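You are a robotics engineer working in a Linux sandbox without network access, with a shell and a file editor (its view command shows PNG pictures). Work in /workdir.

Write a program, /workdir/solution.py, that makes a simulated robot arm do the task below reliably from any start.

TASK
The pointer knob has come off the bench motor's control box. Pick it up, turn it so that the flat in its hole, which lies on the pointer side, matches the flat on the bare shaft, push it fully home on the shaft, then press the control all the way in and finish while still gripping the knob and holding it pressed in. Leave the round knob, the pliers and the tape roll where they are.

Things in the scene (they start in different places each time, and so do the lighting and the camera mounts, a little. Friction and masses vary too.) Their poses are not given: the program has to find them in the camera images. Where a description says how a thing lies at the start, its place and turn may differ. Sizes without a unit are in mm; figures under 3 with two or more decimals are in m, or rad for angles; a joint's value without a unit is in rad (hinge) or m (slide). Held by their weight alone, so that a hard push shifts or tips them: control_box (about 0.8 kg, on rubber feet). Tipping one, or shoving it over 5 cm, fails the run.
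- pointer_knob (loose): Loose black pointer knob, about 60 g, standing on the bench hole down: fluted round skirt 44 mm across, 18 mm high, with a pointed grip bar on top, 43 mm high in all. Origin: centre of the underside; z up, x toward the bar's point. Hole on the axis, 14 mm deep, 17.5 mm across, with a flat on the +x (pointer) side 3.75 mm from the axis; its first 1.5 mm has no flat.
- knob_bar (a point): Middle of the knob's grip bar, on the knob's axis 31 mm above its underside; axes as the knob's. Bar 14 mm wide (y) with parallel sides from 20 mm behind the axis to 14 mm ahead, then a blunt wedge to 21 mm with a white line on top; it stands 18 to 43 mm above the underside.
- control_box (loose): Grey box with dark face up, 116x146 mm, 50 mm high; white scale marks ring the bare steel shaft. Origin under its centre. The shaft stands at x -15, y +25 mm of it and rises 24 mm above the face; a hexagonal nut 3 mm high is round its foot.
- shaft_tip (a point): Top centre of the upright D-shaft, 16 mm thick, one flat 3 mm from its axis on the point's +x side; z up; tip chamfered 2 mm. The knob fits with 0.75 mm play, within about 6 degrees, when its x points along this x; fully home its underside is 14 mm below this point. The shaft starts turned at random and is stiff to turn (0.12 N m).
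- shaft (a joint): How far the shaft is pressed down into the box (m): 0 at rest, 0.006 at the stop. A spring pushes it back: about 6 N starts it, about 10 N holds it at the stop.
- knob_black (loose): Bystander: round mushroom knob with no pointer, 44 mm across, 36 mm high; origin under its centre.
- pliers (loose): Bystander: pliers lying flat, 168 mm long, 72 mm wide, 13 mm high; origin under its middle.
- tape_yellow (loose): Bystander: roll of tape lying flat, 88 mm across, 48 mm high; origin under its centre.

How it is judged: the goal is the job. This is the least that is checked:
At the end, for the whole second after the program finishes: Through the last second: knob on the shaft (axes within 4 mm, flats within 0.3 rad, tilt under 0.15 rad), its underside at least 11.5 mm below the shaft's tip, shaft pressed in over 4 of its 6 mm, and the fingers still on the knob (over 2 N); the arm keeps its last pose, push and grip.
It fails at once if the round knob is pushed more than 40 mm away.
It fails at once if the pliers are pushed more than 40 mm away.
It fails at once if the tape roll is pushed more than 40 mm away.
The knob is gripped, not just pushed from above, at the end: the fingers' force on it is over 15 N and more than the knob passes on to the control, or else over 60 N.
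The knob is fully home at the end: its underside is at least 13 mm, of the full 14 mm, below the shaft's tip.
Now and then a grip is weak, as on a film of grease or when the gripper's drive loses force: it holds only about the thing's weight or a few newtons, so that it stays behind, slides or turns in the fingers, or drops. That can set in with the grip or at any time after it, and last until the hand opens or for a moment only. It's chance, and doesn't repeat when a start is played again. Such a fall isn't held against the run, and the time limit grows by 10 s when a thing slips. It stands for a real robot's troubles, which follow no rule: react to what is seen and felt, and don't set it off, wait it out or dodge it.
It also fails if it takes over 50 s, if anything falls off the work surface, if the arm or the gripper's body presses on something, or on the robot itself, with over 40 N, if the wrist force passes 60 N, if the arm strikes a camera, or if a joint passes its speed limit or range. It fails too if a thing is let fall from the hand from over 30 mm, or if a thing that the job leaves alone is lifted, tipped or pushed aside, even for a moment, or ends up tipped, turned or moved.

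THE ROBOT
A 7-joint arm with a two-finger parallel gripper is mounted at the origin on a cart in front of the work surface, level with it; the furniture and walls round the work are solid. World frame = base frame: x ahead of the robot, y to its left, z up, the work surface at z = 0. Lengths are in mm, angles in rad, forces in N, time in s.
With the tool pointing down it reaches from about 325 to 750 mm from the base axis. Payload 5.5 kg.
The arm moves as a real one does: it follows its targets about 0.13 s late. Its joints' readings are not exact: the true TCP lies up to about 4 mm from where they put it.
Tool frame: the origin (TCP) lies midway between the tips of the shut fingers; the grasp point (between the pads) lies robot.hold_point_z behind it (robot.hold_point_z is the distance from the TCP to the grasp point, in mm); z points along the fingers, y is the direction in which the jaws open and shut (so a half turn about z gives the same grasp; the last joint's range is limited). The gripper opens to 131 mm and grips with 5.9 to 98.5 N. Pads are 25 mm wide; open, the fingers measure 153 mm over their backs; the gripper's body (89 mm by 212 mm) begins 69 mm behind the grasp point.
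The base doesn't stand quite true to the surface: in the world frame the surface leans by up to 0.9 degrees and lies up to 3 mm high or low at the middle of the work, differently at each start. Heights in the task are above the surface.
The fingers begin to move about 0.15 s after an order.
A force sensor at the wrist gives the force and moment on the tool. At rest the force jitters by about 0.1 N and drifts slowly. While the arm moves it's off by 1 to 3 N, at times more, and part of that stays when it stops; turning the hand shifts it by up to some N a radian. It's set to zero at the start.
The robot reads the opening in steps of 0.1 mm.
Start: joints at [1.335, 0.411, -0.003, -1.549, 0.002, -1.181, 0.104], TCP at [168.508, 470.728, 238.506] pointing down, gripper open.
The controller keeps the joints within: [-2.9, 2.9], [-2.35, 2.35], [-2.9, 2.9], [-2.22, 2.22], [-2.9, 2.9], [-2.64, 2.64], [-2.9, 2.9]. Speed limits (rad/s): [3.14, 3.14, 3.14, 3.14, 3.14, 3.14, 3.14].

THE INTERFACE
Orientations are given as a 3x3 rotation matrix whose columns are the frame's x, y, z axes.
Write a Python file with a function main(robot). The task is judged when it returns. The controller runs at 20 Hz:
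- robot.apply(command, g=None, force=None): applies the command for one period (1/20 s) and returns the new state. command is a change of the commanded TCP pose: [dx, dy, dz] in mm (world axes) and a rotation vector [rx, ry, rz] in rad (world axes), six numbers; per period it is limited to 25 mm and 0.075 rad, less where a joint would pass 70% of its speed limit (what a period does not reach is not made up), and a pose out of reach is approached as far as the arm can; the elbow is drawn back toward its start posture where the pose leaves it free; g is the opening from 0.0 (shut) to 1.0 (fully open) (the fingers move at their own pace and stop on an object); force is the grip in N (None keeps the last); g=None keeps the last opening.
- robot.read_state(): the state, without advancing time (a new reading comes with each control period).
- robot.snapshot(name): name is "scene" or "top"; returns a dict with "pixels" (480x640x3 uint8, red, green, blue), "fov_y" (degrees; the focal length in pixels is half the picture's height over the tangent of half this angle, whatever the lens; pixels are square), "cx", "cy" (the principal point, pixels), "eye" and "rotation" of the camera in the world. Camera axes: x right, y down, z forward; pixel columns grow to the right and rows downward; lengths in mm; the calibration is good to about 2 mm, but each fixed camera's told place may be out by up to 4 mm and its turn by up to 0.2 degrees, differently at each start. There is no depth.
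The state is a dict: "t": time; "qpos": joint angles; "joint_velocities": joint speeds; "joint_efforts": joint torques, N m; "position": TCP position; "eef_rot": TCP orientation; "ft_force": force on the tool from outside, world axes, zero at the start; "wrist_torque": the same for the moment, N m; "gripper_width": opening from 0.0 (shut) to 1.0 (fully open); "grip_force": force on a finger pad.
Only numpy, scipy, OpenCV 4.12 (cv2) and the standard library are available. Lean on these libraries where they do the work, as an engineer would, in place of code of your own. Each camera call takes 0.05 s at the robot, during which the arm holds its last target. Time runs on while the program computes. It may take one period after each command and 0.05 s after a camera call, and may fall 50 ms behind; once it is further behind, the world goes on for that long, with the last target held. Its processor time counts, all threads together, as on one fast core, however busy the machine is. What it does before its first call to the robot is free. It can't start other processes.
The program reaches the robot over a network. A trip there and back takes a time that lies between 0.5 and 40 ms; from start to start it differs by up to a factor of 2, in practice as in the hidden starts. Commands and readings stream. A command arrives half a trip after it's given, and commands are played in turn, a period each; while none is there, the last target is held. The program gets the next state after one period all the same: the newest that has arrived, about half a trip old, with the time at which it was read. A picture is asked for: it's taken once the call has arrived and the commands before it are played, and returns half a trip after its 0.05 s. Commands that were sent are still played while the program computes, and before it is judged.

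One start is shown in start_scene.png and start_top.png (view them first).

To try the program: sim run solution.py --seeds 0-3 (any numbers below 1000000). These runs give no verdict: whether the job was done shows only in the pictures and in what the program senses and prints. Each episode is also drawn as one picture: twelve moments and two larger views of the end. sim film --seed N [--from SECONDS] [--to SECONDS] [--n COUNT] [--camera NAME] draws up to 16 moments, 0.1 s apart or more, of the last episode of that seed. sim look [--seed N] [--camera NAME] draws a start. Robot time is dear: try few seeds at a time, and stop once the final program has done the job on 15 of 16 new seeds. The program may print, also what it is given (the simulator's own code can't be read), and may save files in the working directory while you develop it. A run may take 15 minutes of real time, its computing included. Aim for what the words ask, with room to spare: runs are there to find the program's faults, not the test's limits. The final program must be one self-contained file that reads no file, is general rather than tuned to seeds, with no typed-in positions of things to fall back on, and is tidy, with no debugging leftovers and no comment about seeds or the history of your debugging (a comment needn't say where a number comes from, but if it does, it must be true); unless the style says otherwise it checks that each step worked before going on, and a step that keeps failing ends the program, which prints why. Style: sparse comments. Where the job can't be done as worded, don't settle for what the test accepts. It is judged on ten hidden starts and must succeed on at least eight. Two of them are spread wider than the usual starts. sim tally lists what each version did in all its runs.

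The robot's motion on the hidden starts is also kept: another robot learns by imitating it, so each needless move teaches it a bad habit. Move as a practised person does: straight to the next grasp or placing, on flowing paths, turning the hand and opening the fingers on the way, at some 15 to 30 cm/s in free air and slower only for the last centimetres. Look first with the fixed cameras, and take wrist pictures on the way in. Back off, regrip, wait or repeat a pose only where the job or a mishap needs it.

View /workdir/start_scene.png

View /workdir/start_top.png

```bash
cd /workdir; ls -la; sim --help; sim run --help; sim look --help; sim film --help; nproc; python3 -V
```

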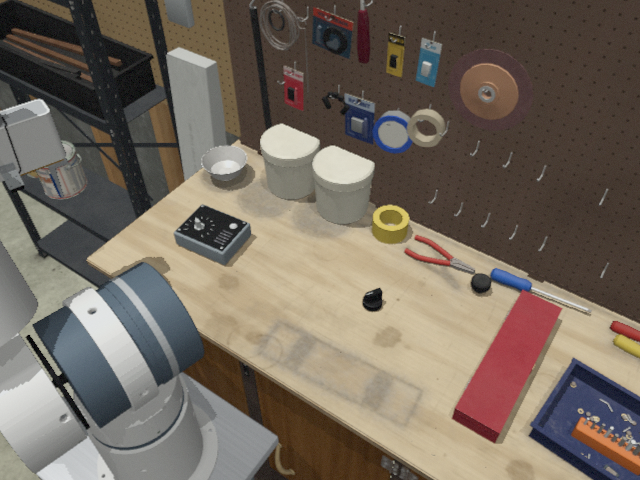

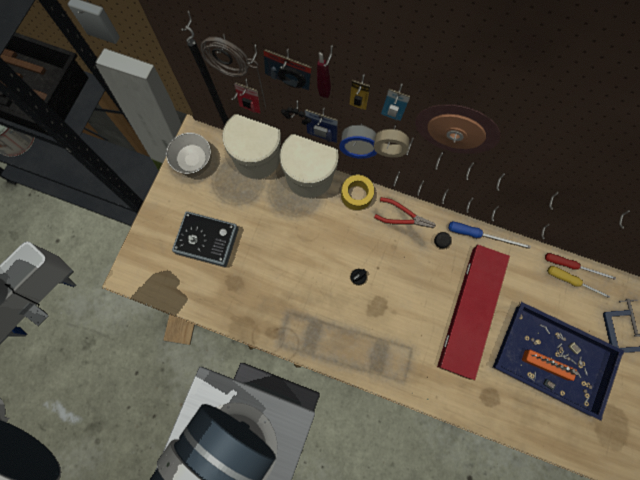

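```text
total 916
drwxr-xr-x  3 agent agent   4096 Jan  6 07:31 .
drwxr-xr-x 23 root  root    4096 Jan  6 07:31 ..
drwxr-xr-x  2 agent agent   4096 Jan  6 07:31 pics
-rw-r--r--  1 agent agent 503479 Jan  1  1970 start_scene.png
-rw-r--r--  1 agent agent 418386 Jan  1  1970 start_top.png
usage: sim [-h] {run,look,film,tally} ...

positional arguments:
  {run,look,film,tally}

options:
  -h, --help            show this help message and exit
usage: sim run [-h] [--seeds SEEDS] [--film] program

positional arguments:
  program

options:
  -h, --help     show this help message and exit
  --seeds SEEDS
  --film
usage: sim look [-h] [--seed SEED] [--camera CAMERA]

options:
  -h, --help       show this help message and exit
  --seed SEED
  --camera CAMERA
usage: sim film [-h] [--seed SEED] [--from START] [--to STOP] [--n N]
                [--camera CAMERA]

options:
  -h, --help       show this help message and exit
  --seed SEED
  --from START
  --to STOP
  --n N
  --camera CAMERA
4
Python 3.13.15
```

```bash
cd /workdir; mkdir -p dev data; cat > dev/grab.py <<'E'
import numpy as np, pickle, time, os
def main(robot):
    s=robot.read_state()
    print(s, robot.hold_point_z, [a for a in dir(robot) if not a.startswith('_')])
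    out={}
    for n in ("scene","top"):
        out[n]=[robot.snapshot(n) for i in range(4)]
        print({k:v for k,v in out[n][0].items() if k!='pixels'})
    try: robot.snapshot("wrist")
    except Exception as e: print(e)
    k=len(os.listdir('/workdir/data'))
    pickle.dump(out,open('/workdir/data/g%d.pkl'%k,'wb'))
E
sed -i '/wrist/,+1d' dev/grab.py; sim run dev/grab.py --seeds 0; ls data pics
```

```bash
cd /workdir; sim look --seed 1; sim look --seed 2 --camera top; ls -la pics; python3 -c "import matplotlib, PIL"
```

```text
seed 0: ran (1.9 s)
  peaks (forces smoothed over 0.04 s; joint_speed as a share of its limit): {'wrist_N': 0.14, 'joint_speed': 0.0}
  printed:
    {'t': 0.0, 'qpos': array([ 1.33463693,  0.41148274, -0.00209833, -1.54924422,  0.00272643,
           -1.18107244,  0.10390167]), 'joint_velocities': array([-0.00088214, -0.00127727, -0.00067812,  0.00031361,  0.00024008,
            0.0020329 ,  0.00050059]), 'joint_efforts': array([-1.69175831e-01, -8.45205987e+01, -5.02749662e+00,  2.98485545e+01,
           -1.87311190e+00, -3.59081803e-02,  4.47903987e-03]), 'position': array([167.45363632, 471.08563545, 238.2449878 ]), 'eef_rot': array([[ 3.36332794e-01,  9.41741694e-01, -1.68351722e-03],
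           [ 9.41743122e-01, -3.36332950e-01,  1.97985103e-04],
           [-3.79771487e-04, -1.65202964e-03, -9.99998563e-01]]), 'ft_force': array([0., 0., 0.]), 'wrist_torque': array([-0.00181993, -0.0011772 , -0.00273746]), 'grip_force': 0.0, 'gripper_width': 1.0000305110602594} 11.5 ['MotionError', 'apply', 'hold_point_z', 'read_state', 'snapshot']
    {'fov_y': 43.871841146856205, 'cx': 325.86720201159557, 'cy': 234.28994038435934, 'eye': array([-190.94485028, -531.38127173, 1038.32501153]), 'rotation': array([[ 0.56174313, -0.61305374,  0.55552657],
           [-0.82677925, -0.39190735,  0.40354021],
           [-0.02967689, -0.68598378, -0.72701137]])}
    {'fov_y': 51.01602614516794, 'cx': 315.2907995684753, 'cy': 232.16224845775508, 'eye': array([ 252.5363475 ,  -94.37103276, 1344.12639609]), 'rotation': array([[ 0.3475203 , -0.90526437,  0.24438915],
           [-0.93764964, -0.33368268,  0.09730892],
           [-0.00654187, -0.26296822, -0.96478232]])}
1 run
data:
g0.pkl

pics:
```

```text
picture: /workdir/pics/look_1.png
picture: /workdir/pics/look_2.png
total 912
drwxr-xr-x 2 agent agent   4096 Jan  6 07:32 .
drwxr-xr-x 5 agent agent   4096 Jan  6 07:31 ..
-rw-r--r-- 1 agent agent 499179 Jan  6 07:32 look_1.png
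-rw-r--r-- 1 agent agent 424204 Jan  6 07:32 look_2.png
Traceback (most recent call last):
  File "<string>", line 1, in <module>
    import matplotlib, PIL
ModuleNotFoundError: No module named 'matplotlib'
```

```bash
cd /workdir; cat > dev/crop.py <<'E'
import pickle,cv2,numpy as np
d=pickle.load(open('data/g0.pkl','rb'))
print([np.abs(d['top'][0]['pixels'].astype(float)-d['top'][i]['pixels']).std() for i in (1,2,3)])
cv2.imwrite('pics/a.png',np.hstack([d[n][0]['pixels'][...,::-1] for n in d]))
E
python3 dev/crop.py
```

View /workdir/pics/a.png

View /workdir/pics/look_1.png

View /workdir/pics/look_2.png

```text
[np.float64(0.7901962396607547), np.float64(0.7791254678737678), np.float64(0.7843826087754112)]
```

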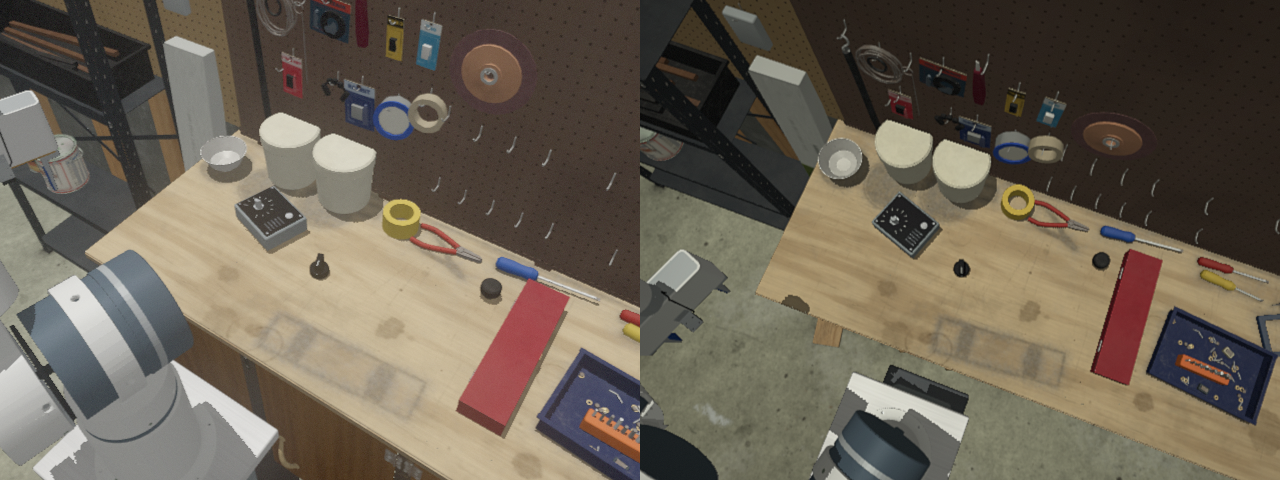

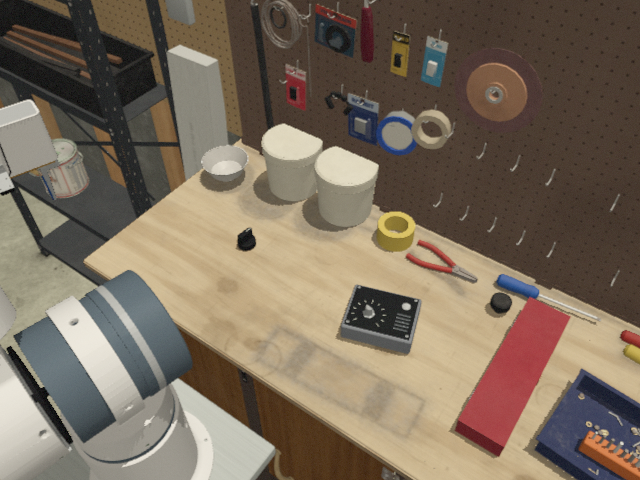

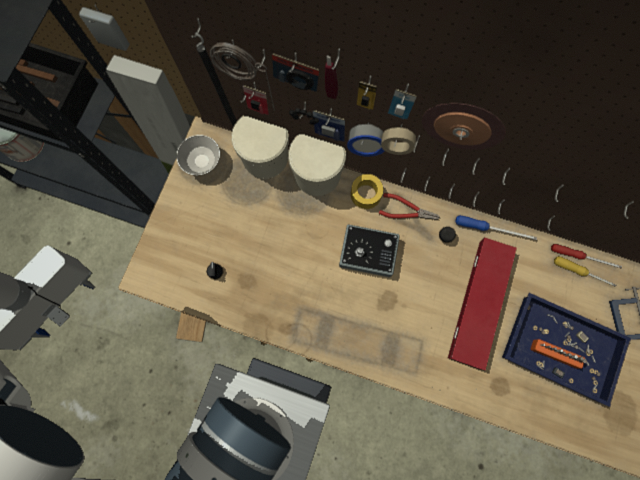

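```bash
cd /workdir; cat > dev/grab.py <<'E'
import numpy as np, pickle, time, os
def main(robot):
    out={}
    for n in ("scene","top"):
        out[n]=[robot.snapshot(n) for i in range(1)]
    e=out['top'][0]['eye']
    nm='g_%d_%d'%(e[0]*100,e[2]*100)
    print(nm)
    pickle.dump(out,open('/workdir/data/%s.pkl'%nm,'wb'))
E
sim run dev/grab.py --seeds 1-15 > dev/log.txt; python3 - <<'E'
import re,os
t=open('dev/log.txt').read()
for s,n in re.findall(r'seed (\d+):.*?(g_\S+)',t,re.S): os.rename(f'data/{n}.pkl',f'data/g{s}.pkl')
E
ls data; tail -5 dev/log.txt
cat > dev/common.py <<'E'
import pickle,cv2,numpy as np
def load(k):
    d=pickle.load(open('/workdir/data/g%d.pkl'%k,'rb')); return {n:d[n][0] for n in d}
def proj(c,P):
    f=240/np.tan(np.radians(c['fov_y'])/2)
    q=(np.asarray(P,float)-c['eye'])@c['rotation']
    return np.stack([c['cx']+f*q[...,0]/q[...,2],c['cy']+f*q[...,1]/q[...,2]],-1)
def ortho(c,z,x0,x1,y0,y1,res,interp=cv2.INTER_LINEAR):
    X,Y=np.meshgrid(np.arange(x1,x0,-res),np.arange(y1,y0,-res),indexing='ij')
    uv=proj(c,np.stack([X,Y,X*0+z],-1)).astype(np.float32)
    return cv2.remap(c['pixels'],uv[...,0],uv[...,1],interp)
E
python3 - <<'E'
import sys; sys.path.insert(0,'dev')
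from common import *
ims=[ortho(load(k)['top'],20,250,850,-450,550,2.0) for k in range(16)]
cv2.imwrite('pics/a.png',np.vstack([np.hstack(ims[i*4:i*4+4]) for i in range(4)])[...,::-1])
E
```

View /workdir/pics/a.png

```text
g0.pkl
g1.pkl
g10.pkl
g11.pkl
g12.pkl
g13.pkl
g14.pkl
g15.pkl
g2.pkl
g3.pkl
g4.pkl
g5.pkl
g6.pkl
g7.pkl
g8.pkl
g9.pkl
seed 15: ran (1.45 s)
  peaks (forces smoothed over 0.04 s; joint_speed as a share of its limit): {'wrist_N': 0.13, 'joint_speed': 0.0}
  printed:
    g_22883_133011
15 run
```

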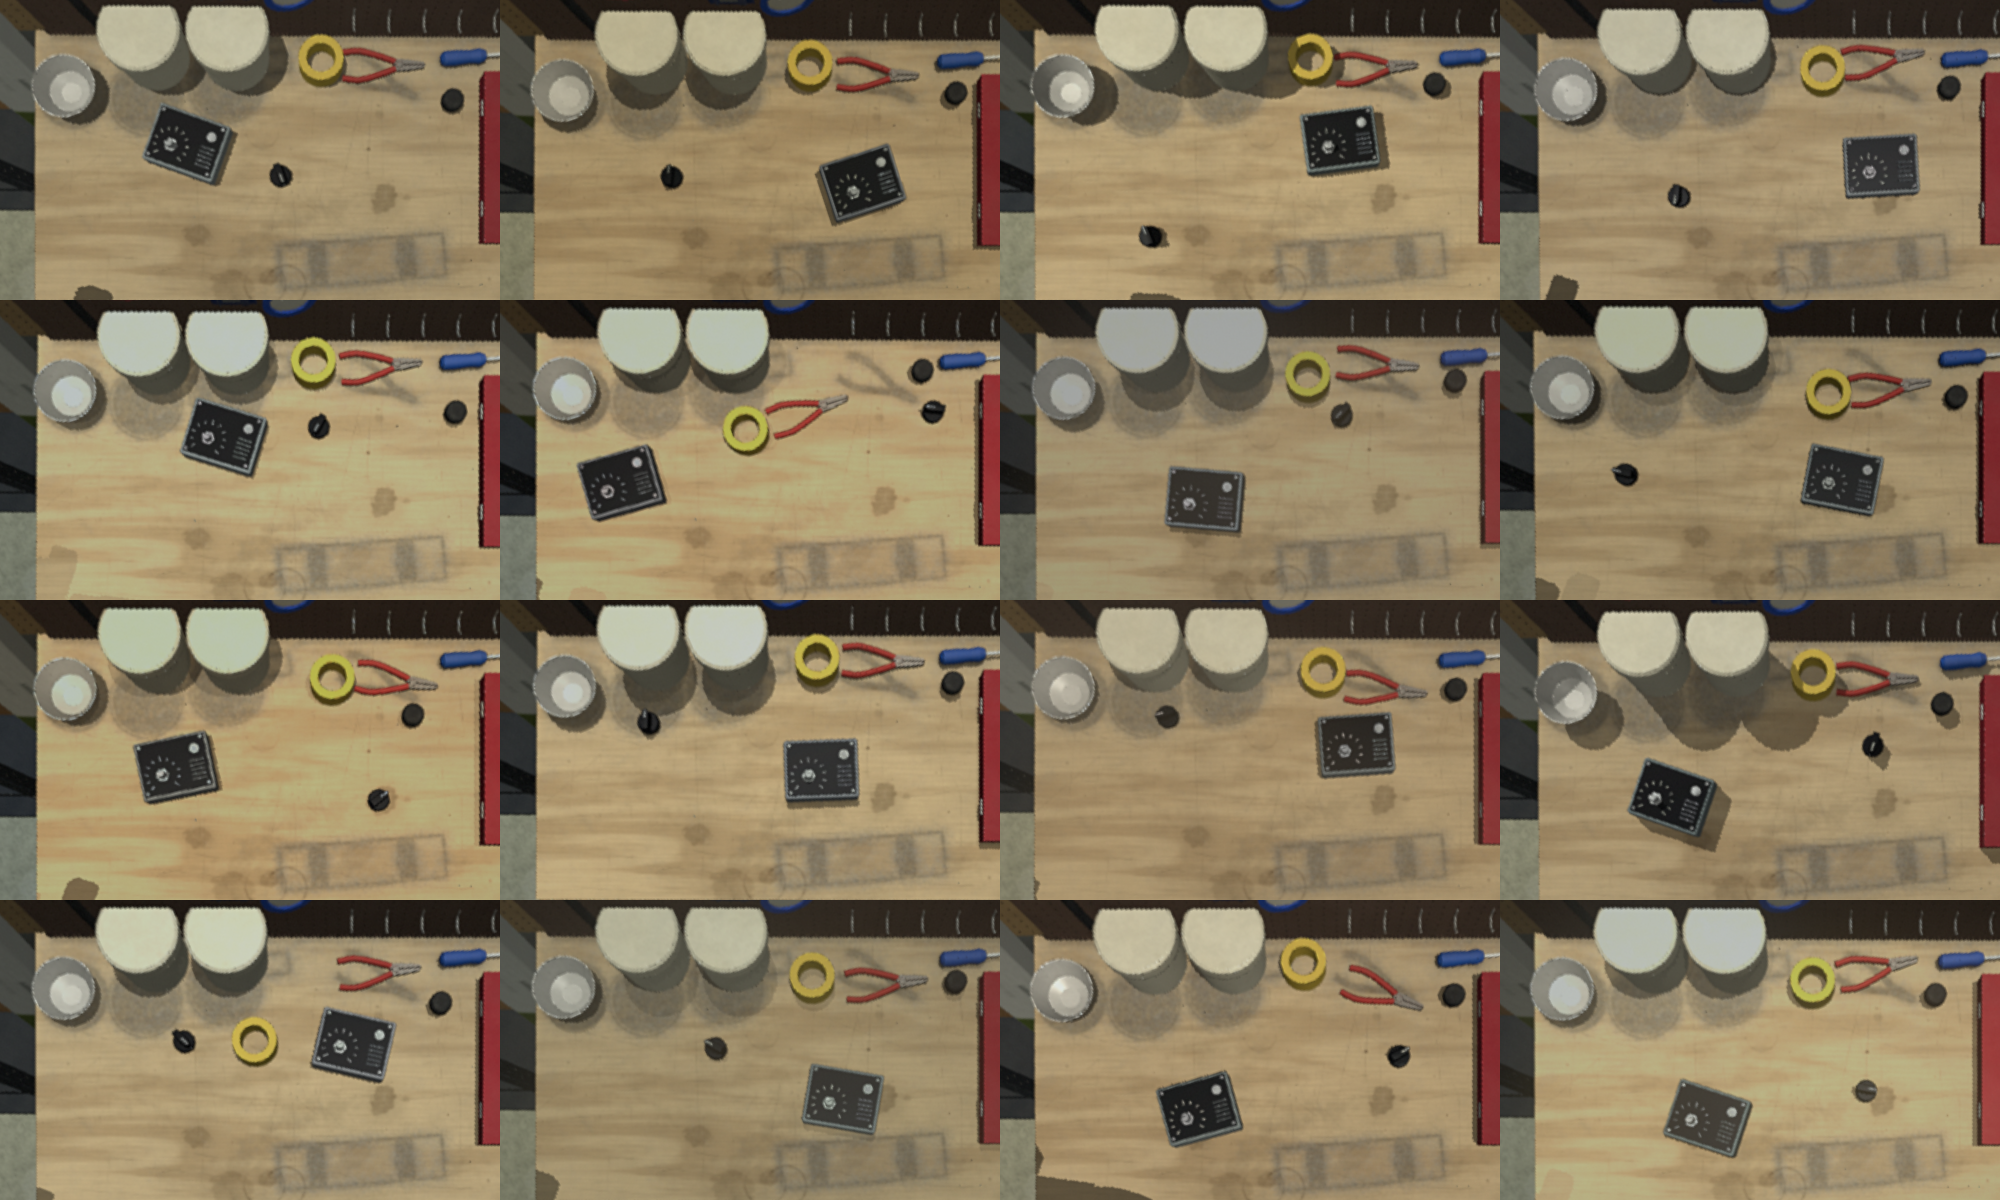

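```bash
cd /workdir; cat > dev/zoom.py <<'E'
import sys; sys.path.insert(0,'dev')
from common import *
# hand-picked pixel positions in the mosaic
sh=[(170,144),(853,191),(1328,146),(1869,171),(208,437),(607,491),(1189,503),(1828,482),(162,774),(808,774),(1344,750),(1655,798),(340,1046),(829,1102),(1187,1118),(1691,1120)]
kn=[(281,175),(671,177),(1150,236),(1679,195),(319,426),(933,411),(1341,415),(1626,474),(378,799),(649,722),(1167,716),(1873,745),(184,1041),(715,1048),(1399,1056),(1866,1091)]
def w(p,c,z):
    P=np.array([850-2*(p[1]%300),550-2*(p[0]%500),20.]); d=P-c['eye']; return c['eye']+d*(z-c['eye'][2])/d[2]
if __name__=='__main__':
  for nm,L,z,h in (('a',sh,58,12),('b',kn,20,15)):
    t=[]
    for k in range(16):
        d=load(k); P=w(L[k],d['top'],z)
        for n in ('top','scene'):
            u,v=np.round(proj(d[n],P)).astype(int)
            t.append(cv2.resize(d[n]['pixels'][v-h:v+h,u-h:u+h],(240,240),interpolation=cv2.INTER_NEAREST))
    im=np.vstack([np.hstack(t[i*8:i*8+8]) for i in range(4)])
    if nm=='b': im=(255*(im/255.)**0.6).astype(np.uint8)
    cv2.imwrite('pics/%s.png'%nm,im[...,::-1])
E
python3 dev/zoom.py
```

View /workdir/pics/a.png

View /workdir/pics/b.png

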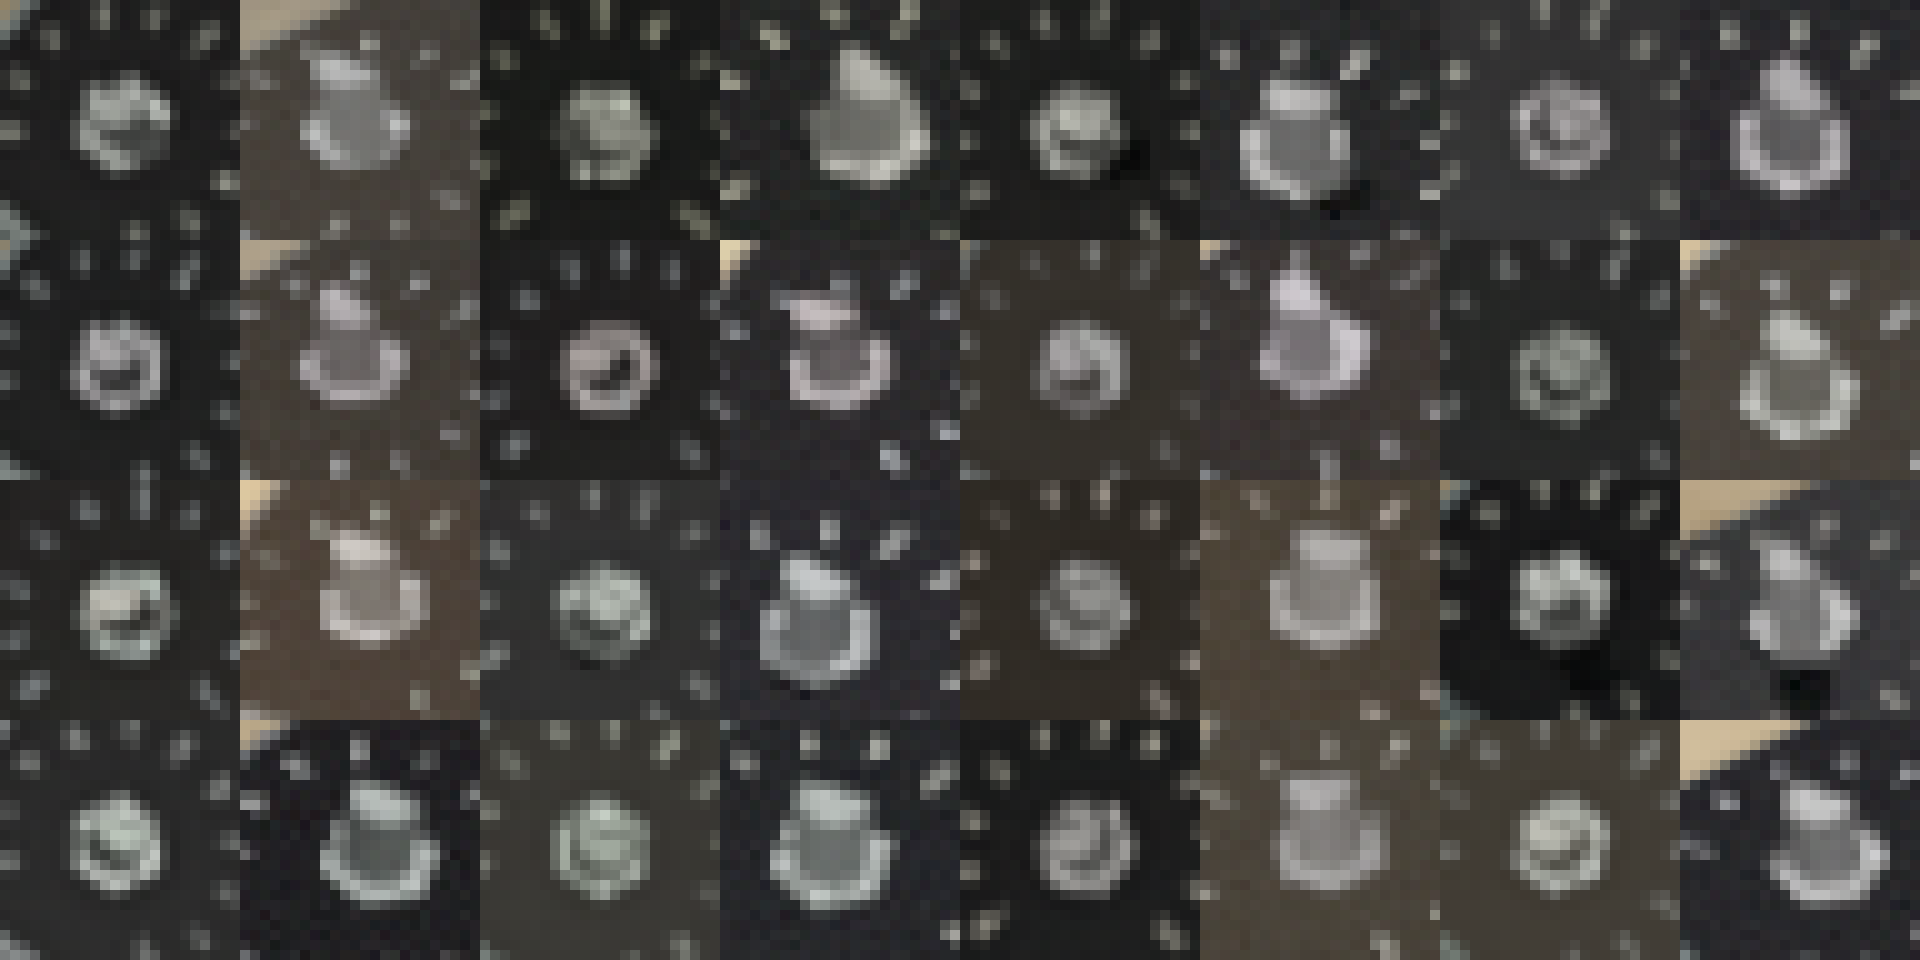

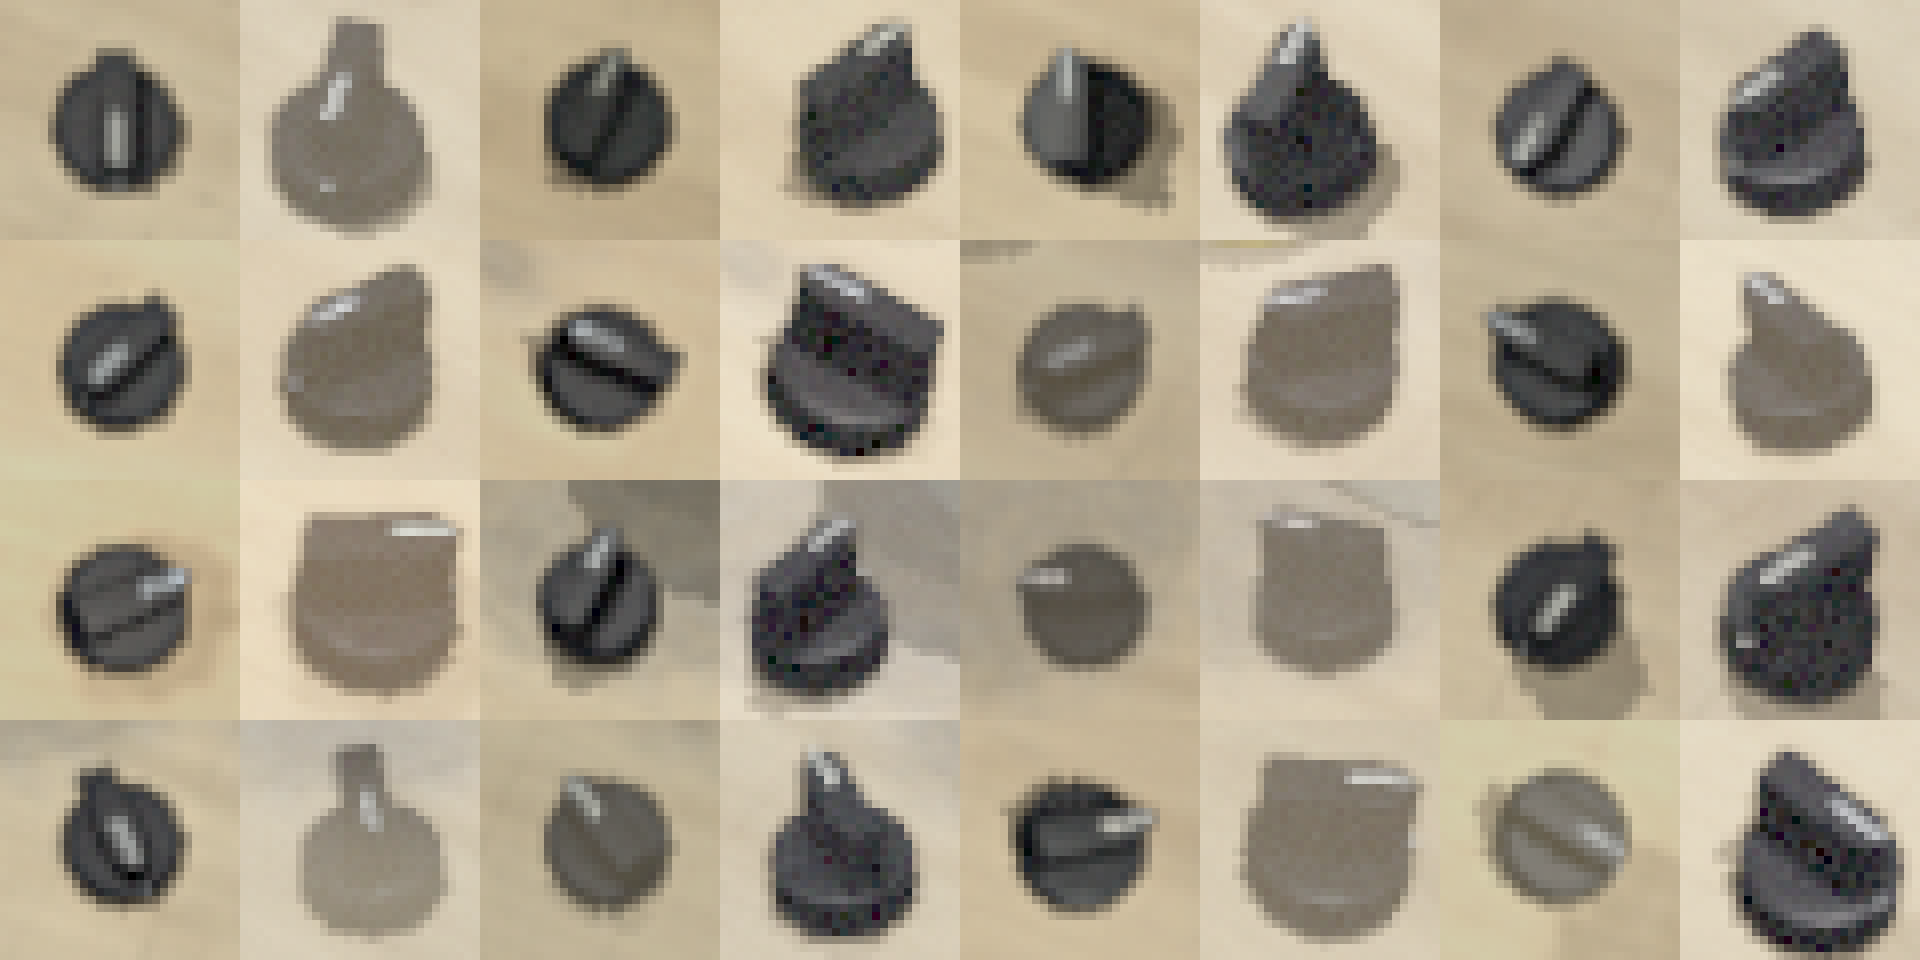

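```bash
cd /workdir; cat > dev/boxavg.py <<'E'
import sys; sys.path.insert(0,'dev')
from common import *
from zoom import *
acc={'top':[],'scene':[]}
def patch(c,p,a,z,res=0.25,h=90):
    g=np.arange(-h,h,res)+res/2
    X,Y=np.meshgrid(-g,-g,indexing='ij')
    P=np.stack([p[0]+X*np.cos(a)-Y*np.sin(a),p[1]+X*np.sin(a)+Y*np.cos(a),X*0+z],-1)
    uv=proj(c,P).astype(np.float32)
    return cv2.remap(c['pixels'],uv[...,0],uv[...,1],cv2.INTER_CUBIC)
for k in range(16):
  d=load(k); P=w(sh[k],d['top'],58)
  for n in acc:
    c=d[n]
    im=patch(c,P,0,50,1.0,130).astype(float); g=im.max(2)
    face=np.median(g[110:150,140:160]); m=(g<face+22).astype(np.uint8)
    m=cv2.morphologyEx(m,cv2.MORPH_OPEN,np.ones((5,5)))
    N,l,st,_=cv2.connectedComponentsWithStats(m); i=1+st[1:,4].argmax()
    (cx,cy),(a,b),an=cv2.minAreaRect(cv2.findNonZero((l==i).astype(np.uint8)))
    an=(an+45)%90-45
    p=P[:2]+[129.5-cy,129.5-cx]
    print(k,n,p.round(1),round(a),round(b),round(-an,1))
    q=patch(c,p,-np.radians(an),50).astype(np.float32)
    acc[n].append(q)
out=[]
for n in acc:
    ref=np.mean(acc[n],0).mean(2)
    al=[]
    for q in acc[n]:
        M=np.eye(2,3,dtype=np.float32); mk=np.zeros(ref.shape,np.uint8); mk[130:590,70:650]=1
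        try: _,M=cv2.findTransformECC(ref,q.mean(2),M,cv2.MOTION_EUCLIDEAN,(3,50,1e-5),mk,5)
        except: continue
        al.append(cv2.warpAffine(q,M,(720,720),flags=cv2.INTER_LINEAR|cv2.WARP_INVERSE_MAP))
    out.append(np.mean(al,0))
cv2.imwrite('pics/a.png',np.hstack(out)[...,::-1]*1.3)
d=load(8)
cv2.imwrite('pics/b.png',np.hstack([cv2.resize(d['scene']['pixels'][90:290,180:420],None,fx=4,fy=4,interpolation=cv2.INTER_CUBIC),cv2.resize(d['top']['pixels'][80:280,150:390],None,fx=4,fy=4,interpolation=cv2.INTER_CUBIC)])[...,::-1])
E
python3 dev/boxavg.py
```

View /workdir/pics/a.png

View /workdir/pics/b.png

```text
0 top [559.9 173. ] 133 102 -19.4
0 scene [557.5 175.5] 136 103 -19.5
1 top [ 482.6 -172.8] 103 132 17.8
1 scene [ 486.9 -176.8] 102 132 17.8
2 top [ 566.6 -128.9] 101 132 7.7
2 scene [ 559.5 -126.1] 103 132 7.1
3 top [ 516.1 -209.9] 103 133 3.0
3 scene [ 513.7 -208.7] 104 131 3.6
4 top [574.2 100.7] 131 101 -17.1
4 scene [575.5 103.1] 133 103 -16.8
5 top [482.8 303.8] 103 133 15.5
5 scene [483.8 306.1] 103 134 15.8
6 top [450.3 138.9] 134 104 -4.6
6 scene [453.8 144. ] 134 103 -5.2
7 top [ 488.4 -133.2] 133 103 -11.0
7 scene [ 483.  -134.9] 134 103 -11.5
8 top [513.7 196.1] 103 133 11.5
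8 scene [518.5 196.9] 104 133 11.5
9 top [507.7 -91.8] 102 132 2.2
9 scene [502.3 -89.1] 102 132 2.3
10 top [ 558.2 -160.8] 103 134 4.0
10 scene [ 561.4 -160. ] 104 134 3.7
11 top [453.1 203. ] 132 101 -18.9
11 scene [450.  199.9] 134 104 -18.7
12 top [ 557.8 -155.7] 132 103 -12.9
12 scene [ 559.4 -159.5] 132 103 -12.7
13 top [ 450.8 -134.6] 134 103 -9.6
13 scene [ 448.3 -134.2] 134 102 -9.8
14 top [429.7 149.8] 102 132 15.0
14 scene [431.  148.6] 105 134 15.2
15 top [412.  132.7] 135 104 -18.4
15 scene [412.8 127.4] 134 102 -18.7
[ WARN:0@3.271] global loadsave.cpp:1063 imwrite_ Unsupported depth image for selected encoder is fallbacked to CV_8U.
```

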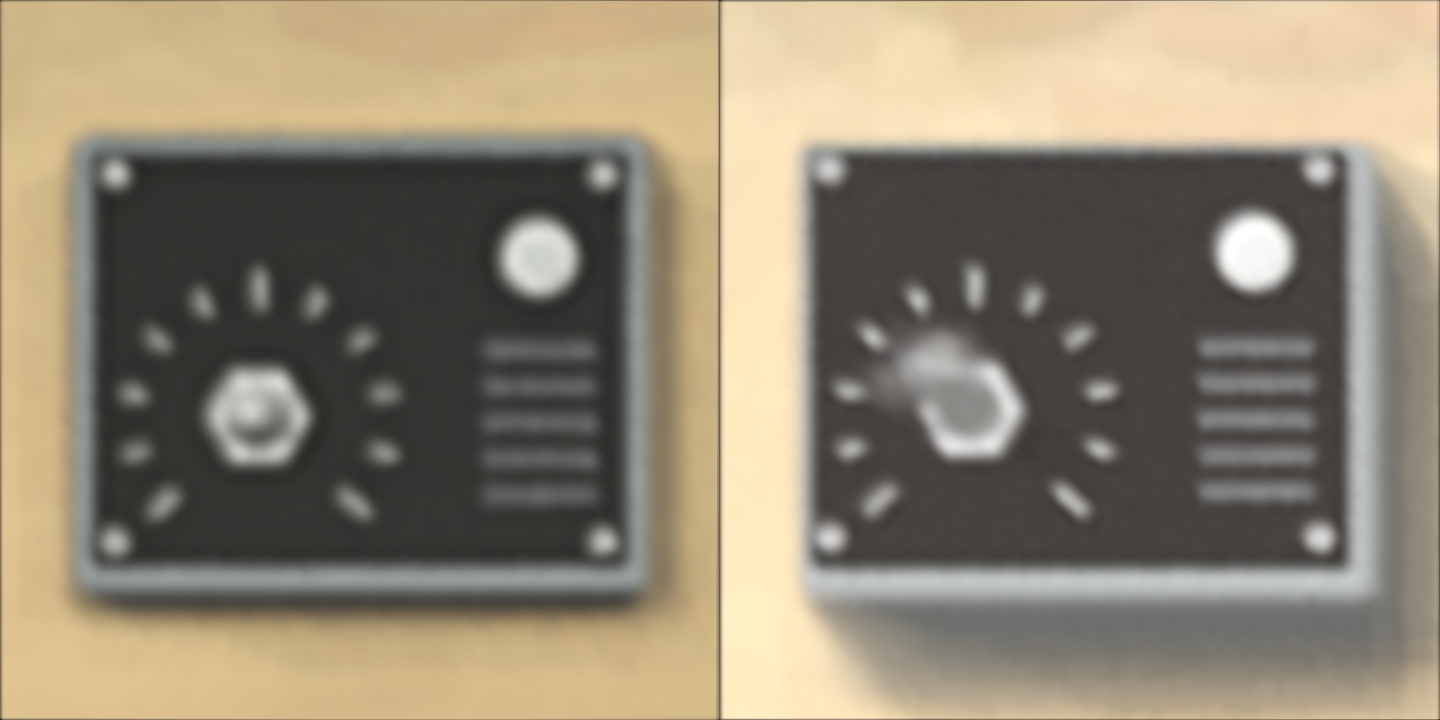

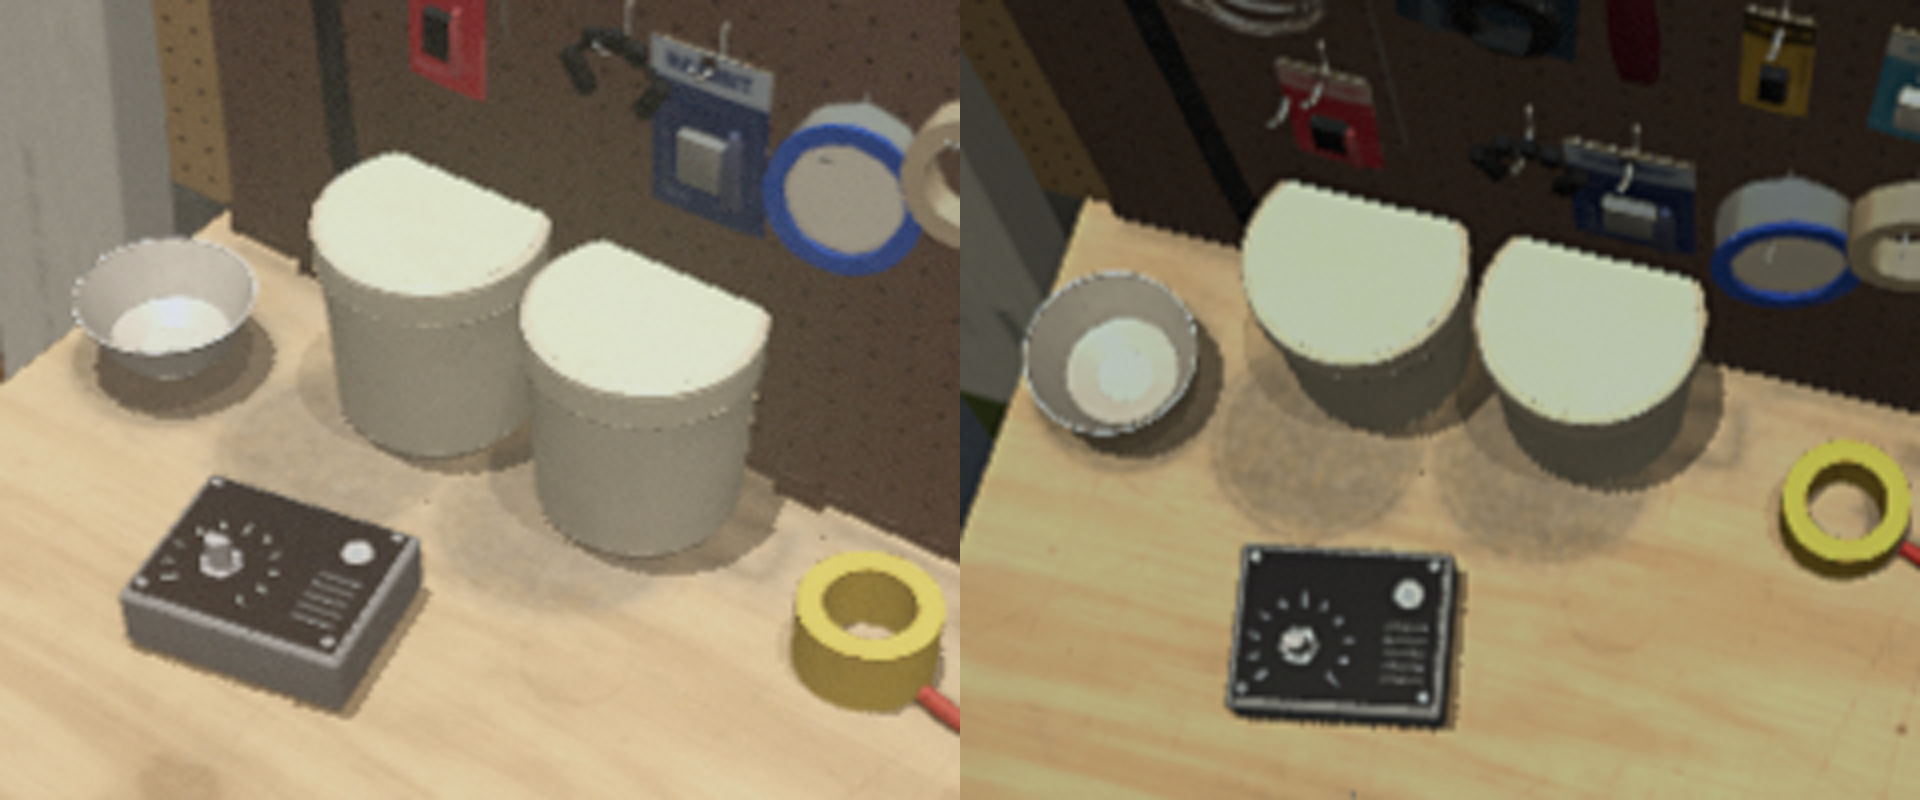

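```bash
cd /workdir; cat > dev/tri.py <<'E'
import sys; sys.path.insert(0,'dev')
from common import *
def ray(c,uv):
    f=240/np.tan(np.radians(c['fov_y'])/2); d=c['rotation']@[(uv[0]-c['cx'])/f,(uv[1]-c['cy'])/f,1]; return d/np.linalg.norm(d)
def tri(d,a,b):
    A=0;B=0
    for n,uv in (('scene',a),('top',b)):
        r=ray(d[n],uv);M=np.eye(3)-np.outer(r,r);A=A+M;B=B+M@d[n]['eye']
    return np.linalg.solve(A,B)
d=load(8)
S=lambda u,v:(180+u/4-.5,90+v/4-.5); T=lambda u,v:(150+(u-960)/4-.5,80+v/4-.5)
print(tri(d,S(768,318),T(1697,283)),tri(d,S(603,240),T(1518,237)),tri(d,S(548,215),T(1463,222)),tri(d,S(395,152),T(1283,181)))
for k in range(16):
    d=load(k); print([(round(d[n]['fov_y'],1),d[n]['eye'].round()) for n in d])
d=load(8)
z=tri(d,S(768,318),T(1697,283))[2]
a=np.hstack([ortho(d[n],z,500,900,-600,600,1.25) for n in d]); b=np.hstack([ortho(d[n],0,150,900,-600,600,1.25) for n in d])
cv2.imwrite('pics/a.png',np.vstack([a,b])[...,::-1])
E
python3 dev/tri.py
```

View /workdir/pics/a.png

```text
[773.75106963  16.21074691 150.12267982] [774.57438442 136.40308718 153.93300229] [773.03266689 174.55907781 157.55342947] [775.04473081 297.62345248 152.16757246]
[(43.9, array([-191., -531., 1038.])), (51.0, array([ 253.,  -94., 1344.]))]
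[(43.9, array([-163., -504., 1054.])), (51.0, array([ 271.,  -93., 1343.]))]
[(43.9, array([-198., -535., 1042.])), (51.0, array([ 235., -115., 1363.]))]
[(43.9, array([-202., -518., 1039.])), (51.0, array([ 234., -108., 1354.]))]
[(43.9, array([-170., -499., 1075.])), (51.0, array([ 268.,  -93., 1343.]))]
[(43.9, array([-185., -510., 1035.])), (51.0, array([ 230., -113., 1364.]))]
[(43.9, array([-163., -499., 1075.])), (51.0, array([ 253., -118., 1371.]))]
[(43.9, array([-212., -530., 1028.])), (51.0, array([ 247., -101., 1333.]))]
[(43.9, array([-202., -503., 1066.])), (51.0, array([ 236.,  -86., 1358.]))]
[(43.9, array([-183., -486., 1051.])), (51.0, array([ 240.,  -94., 1365.]))]
[(43.9, array([-194., -509., 1046.])), (51.0, array([ 256., -106., 1373.]))]
[(43.9, array([-210., -494., 1058.])), (51.0, array([ 224.,  -90., 1332.]))]
[(43.9, array([-185., -502., 1055.])), (51.0, array([ 222.,  -94., 1368.]))]
[(43.9, array([-177., -511., 1048.])), (51.0, array([ 266., -116., 1347.]))]
[(43.9, array([-192., -503., 1038.])), (51.0, array([ 221.,  -94., 1335.]))]
[(43.9, array([-212., -522., 1028.])), (51.0, array([ 229., -126., 1330.]))]
```

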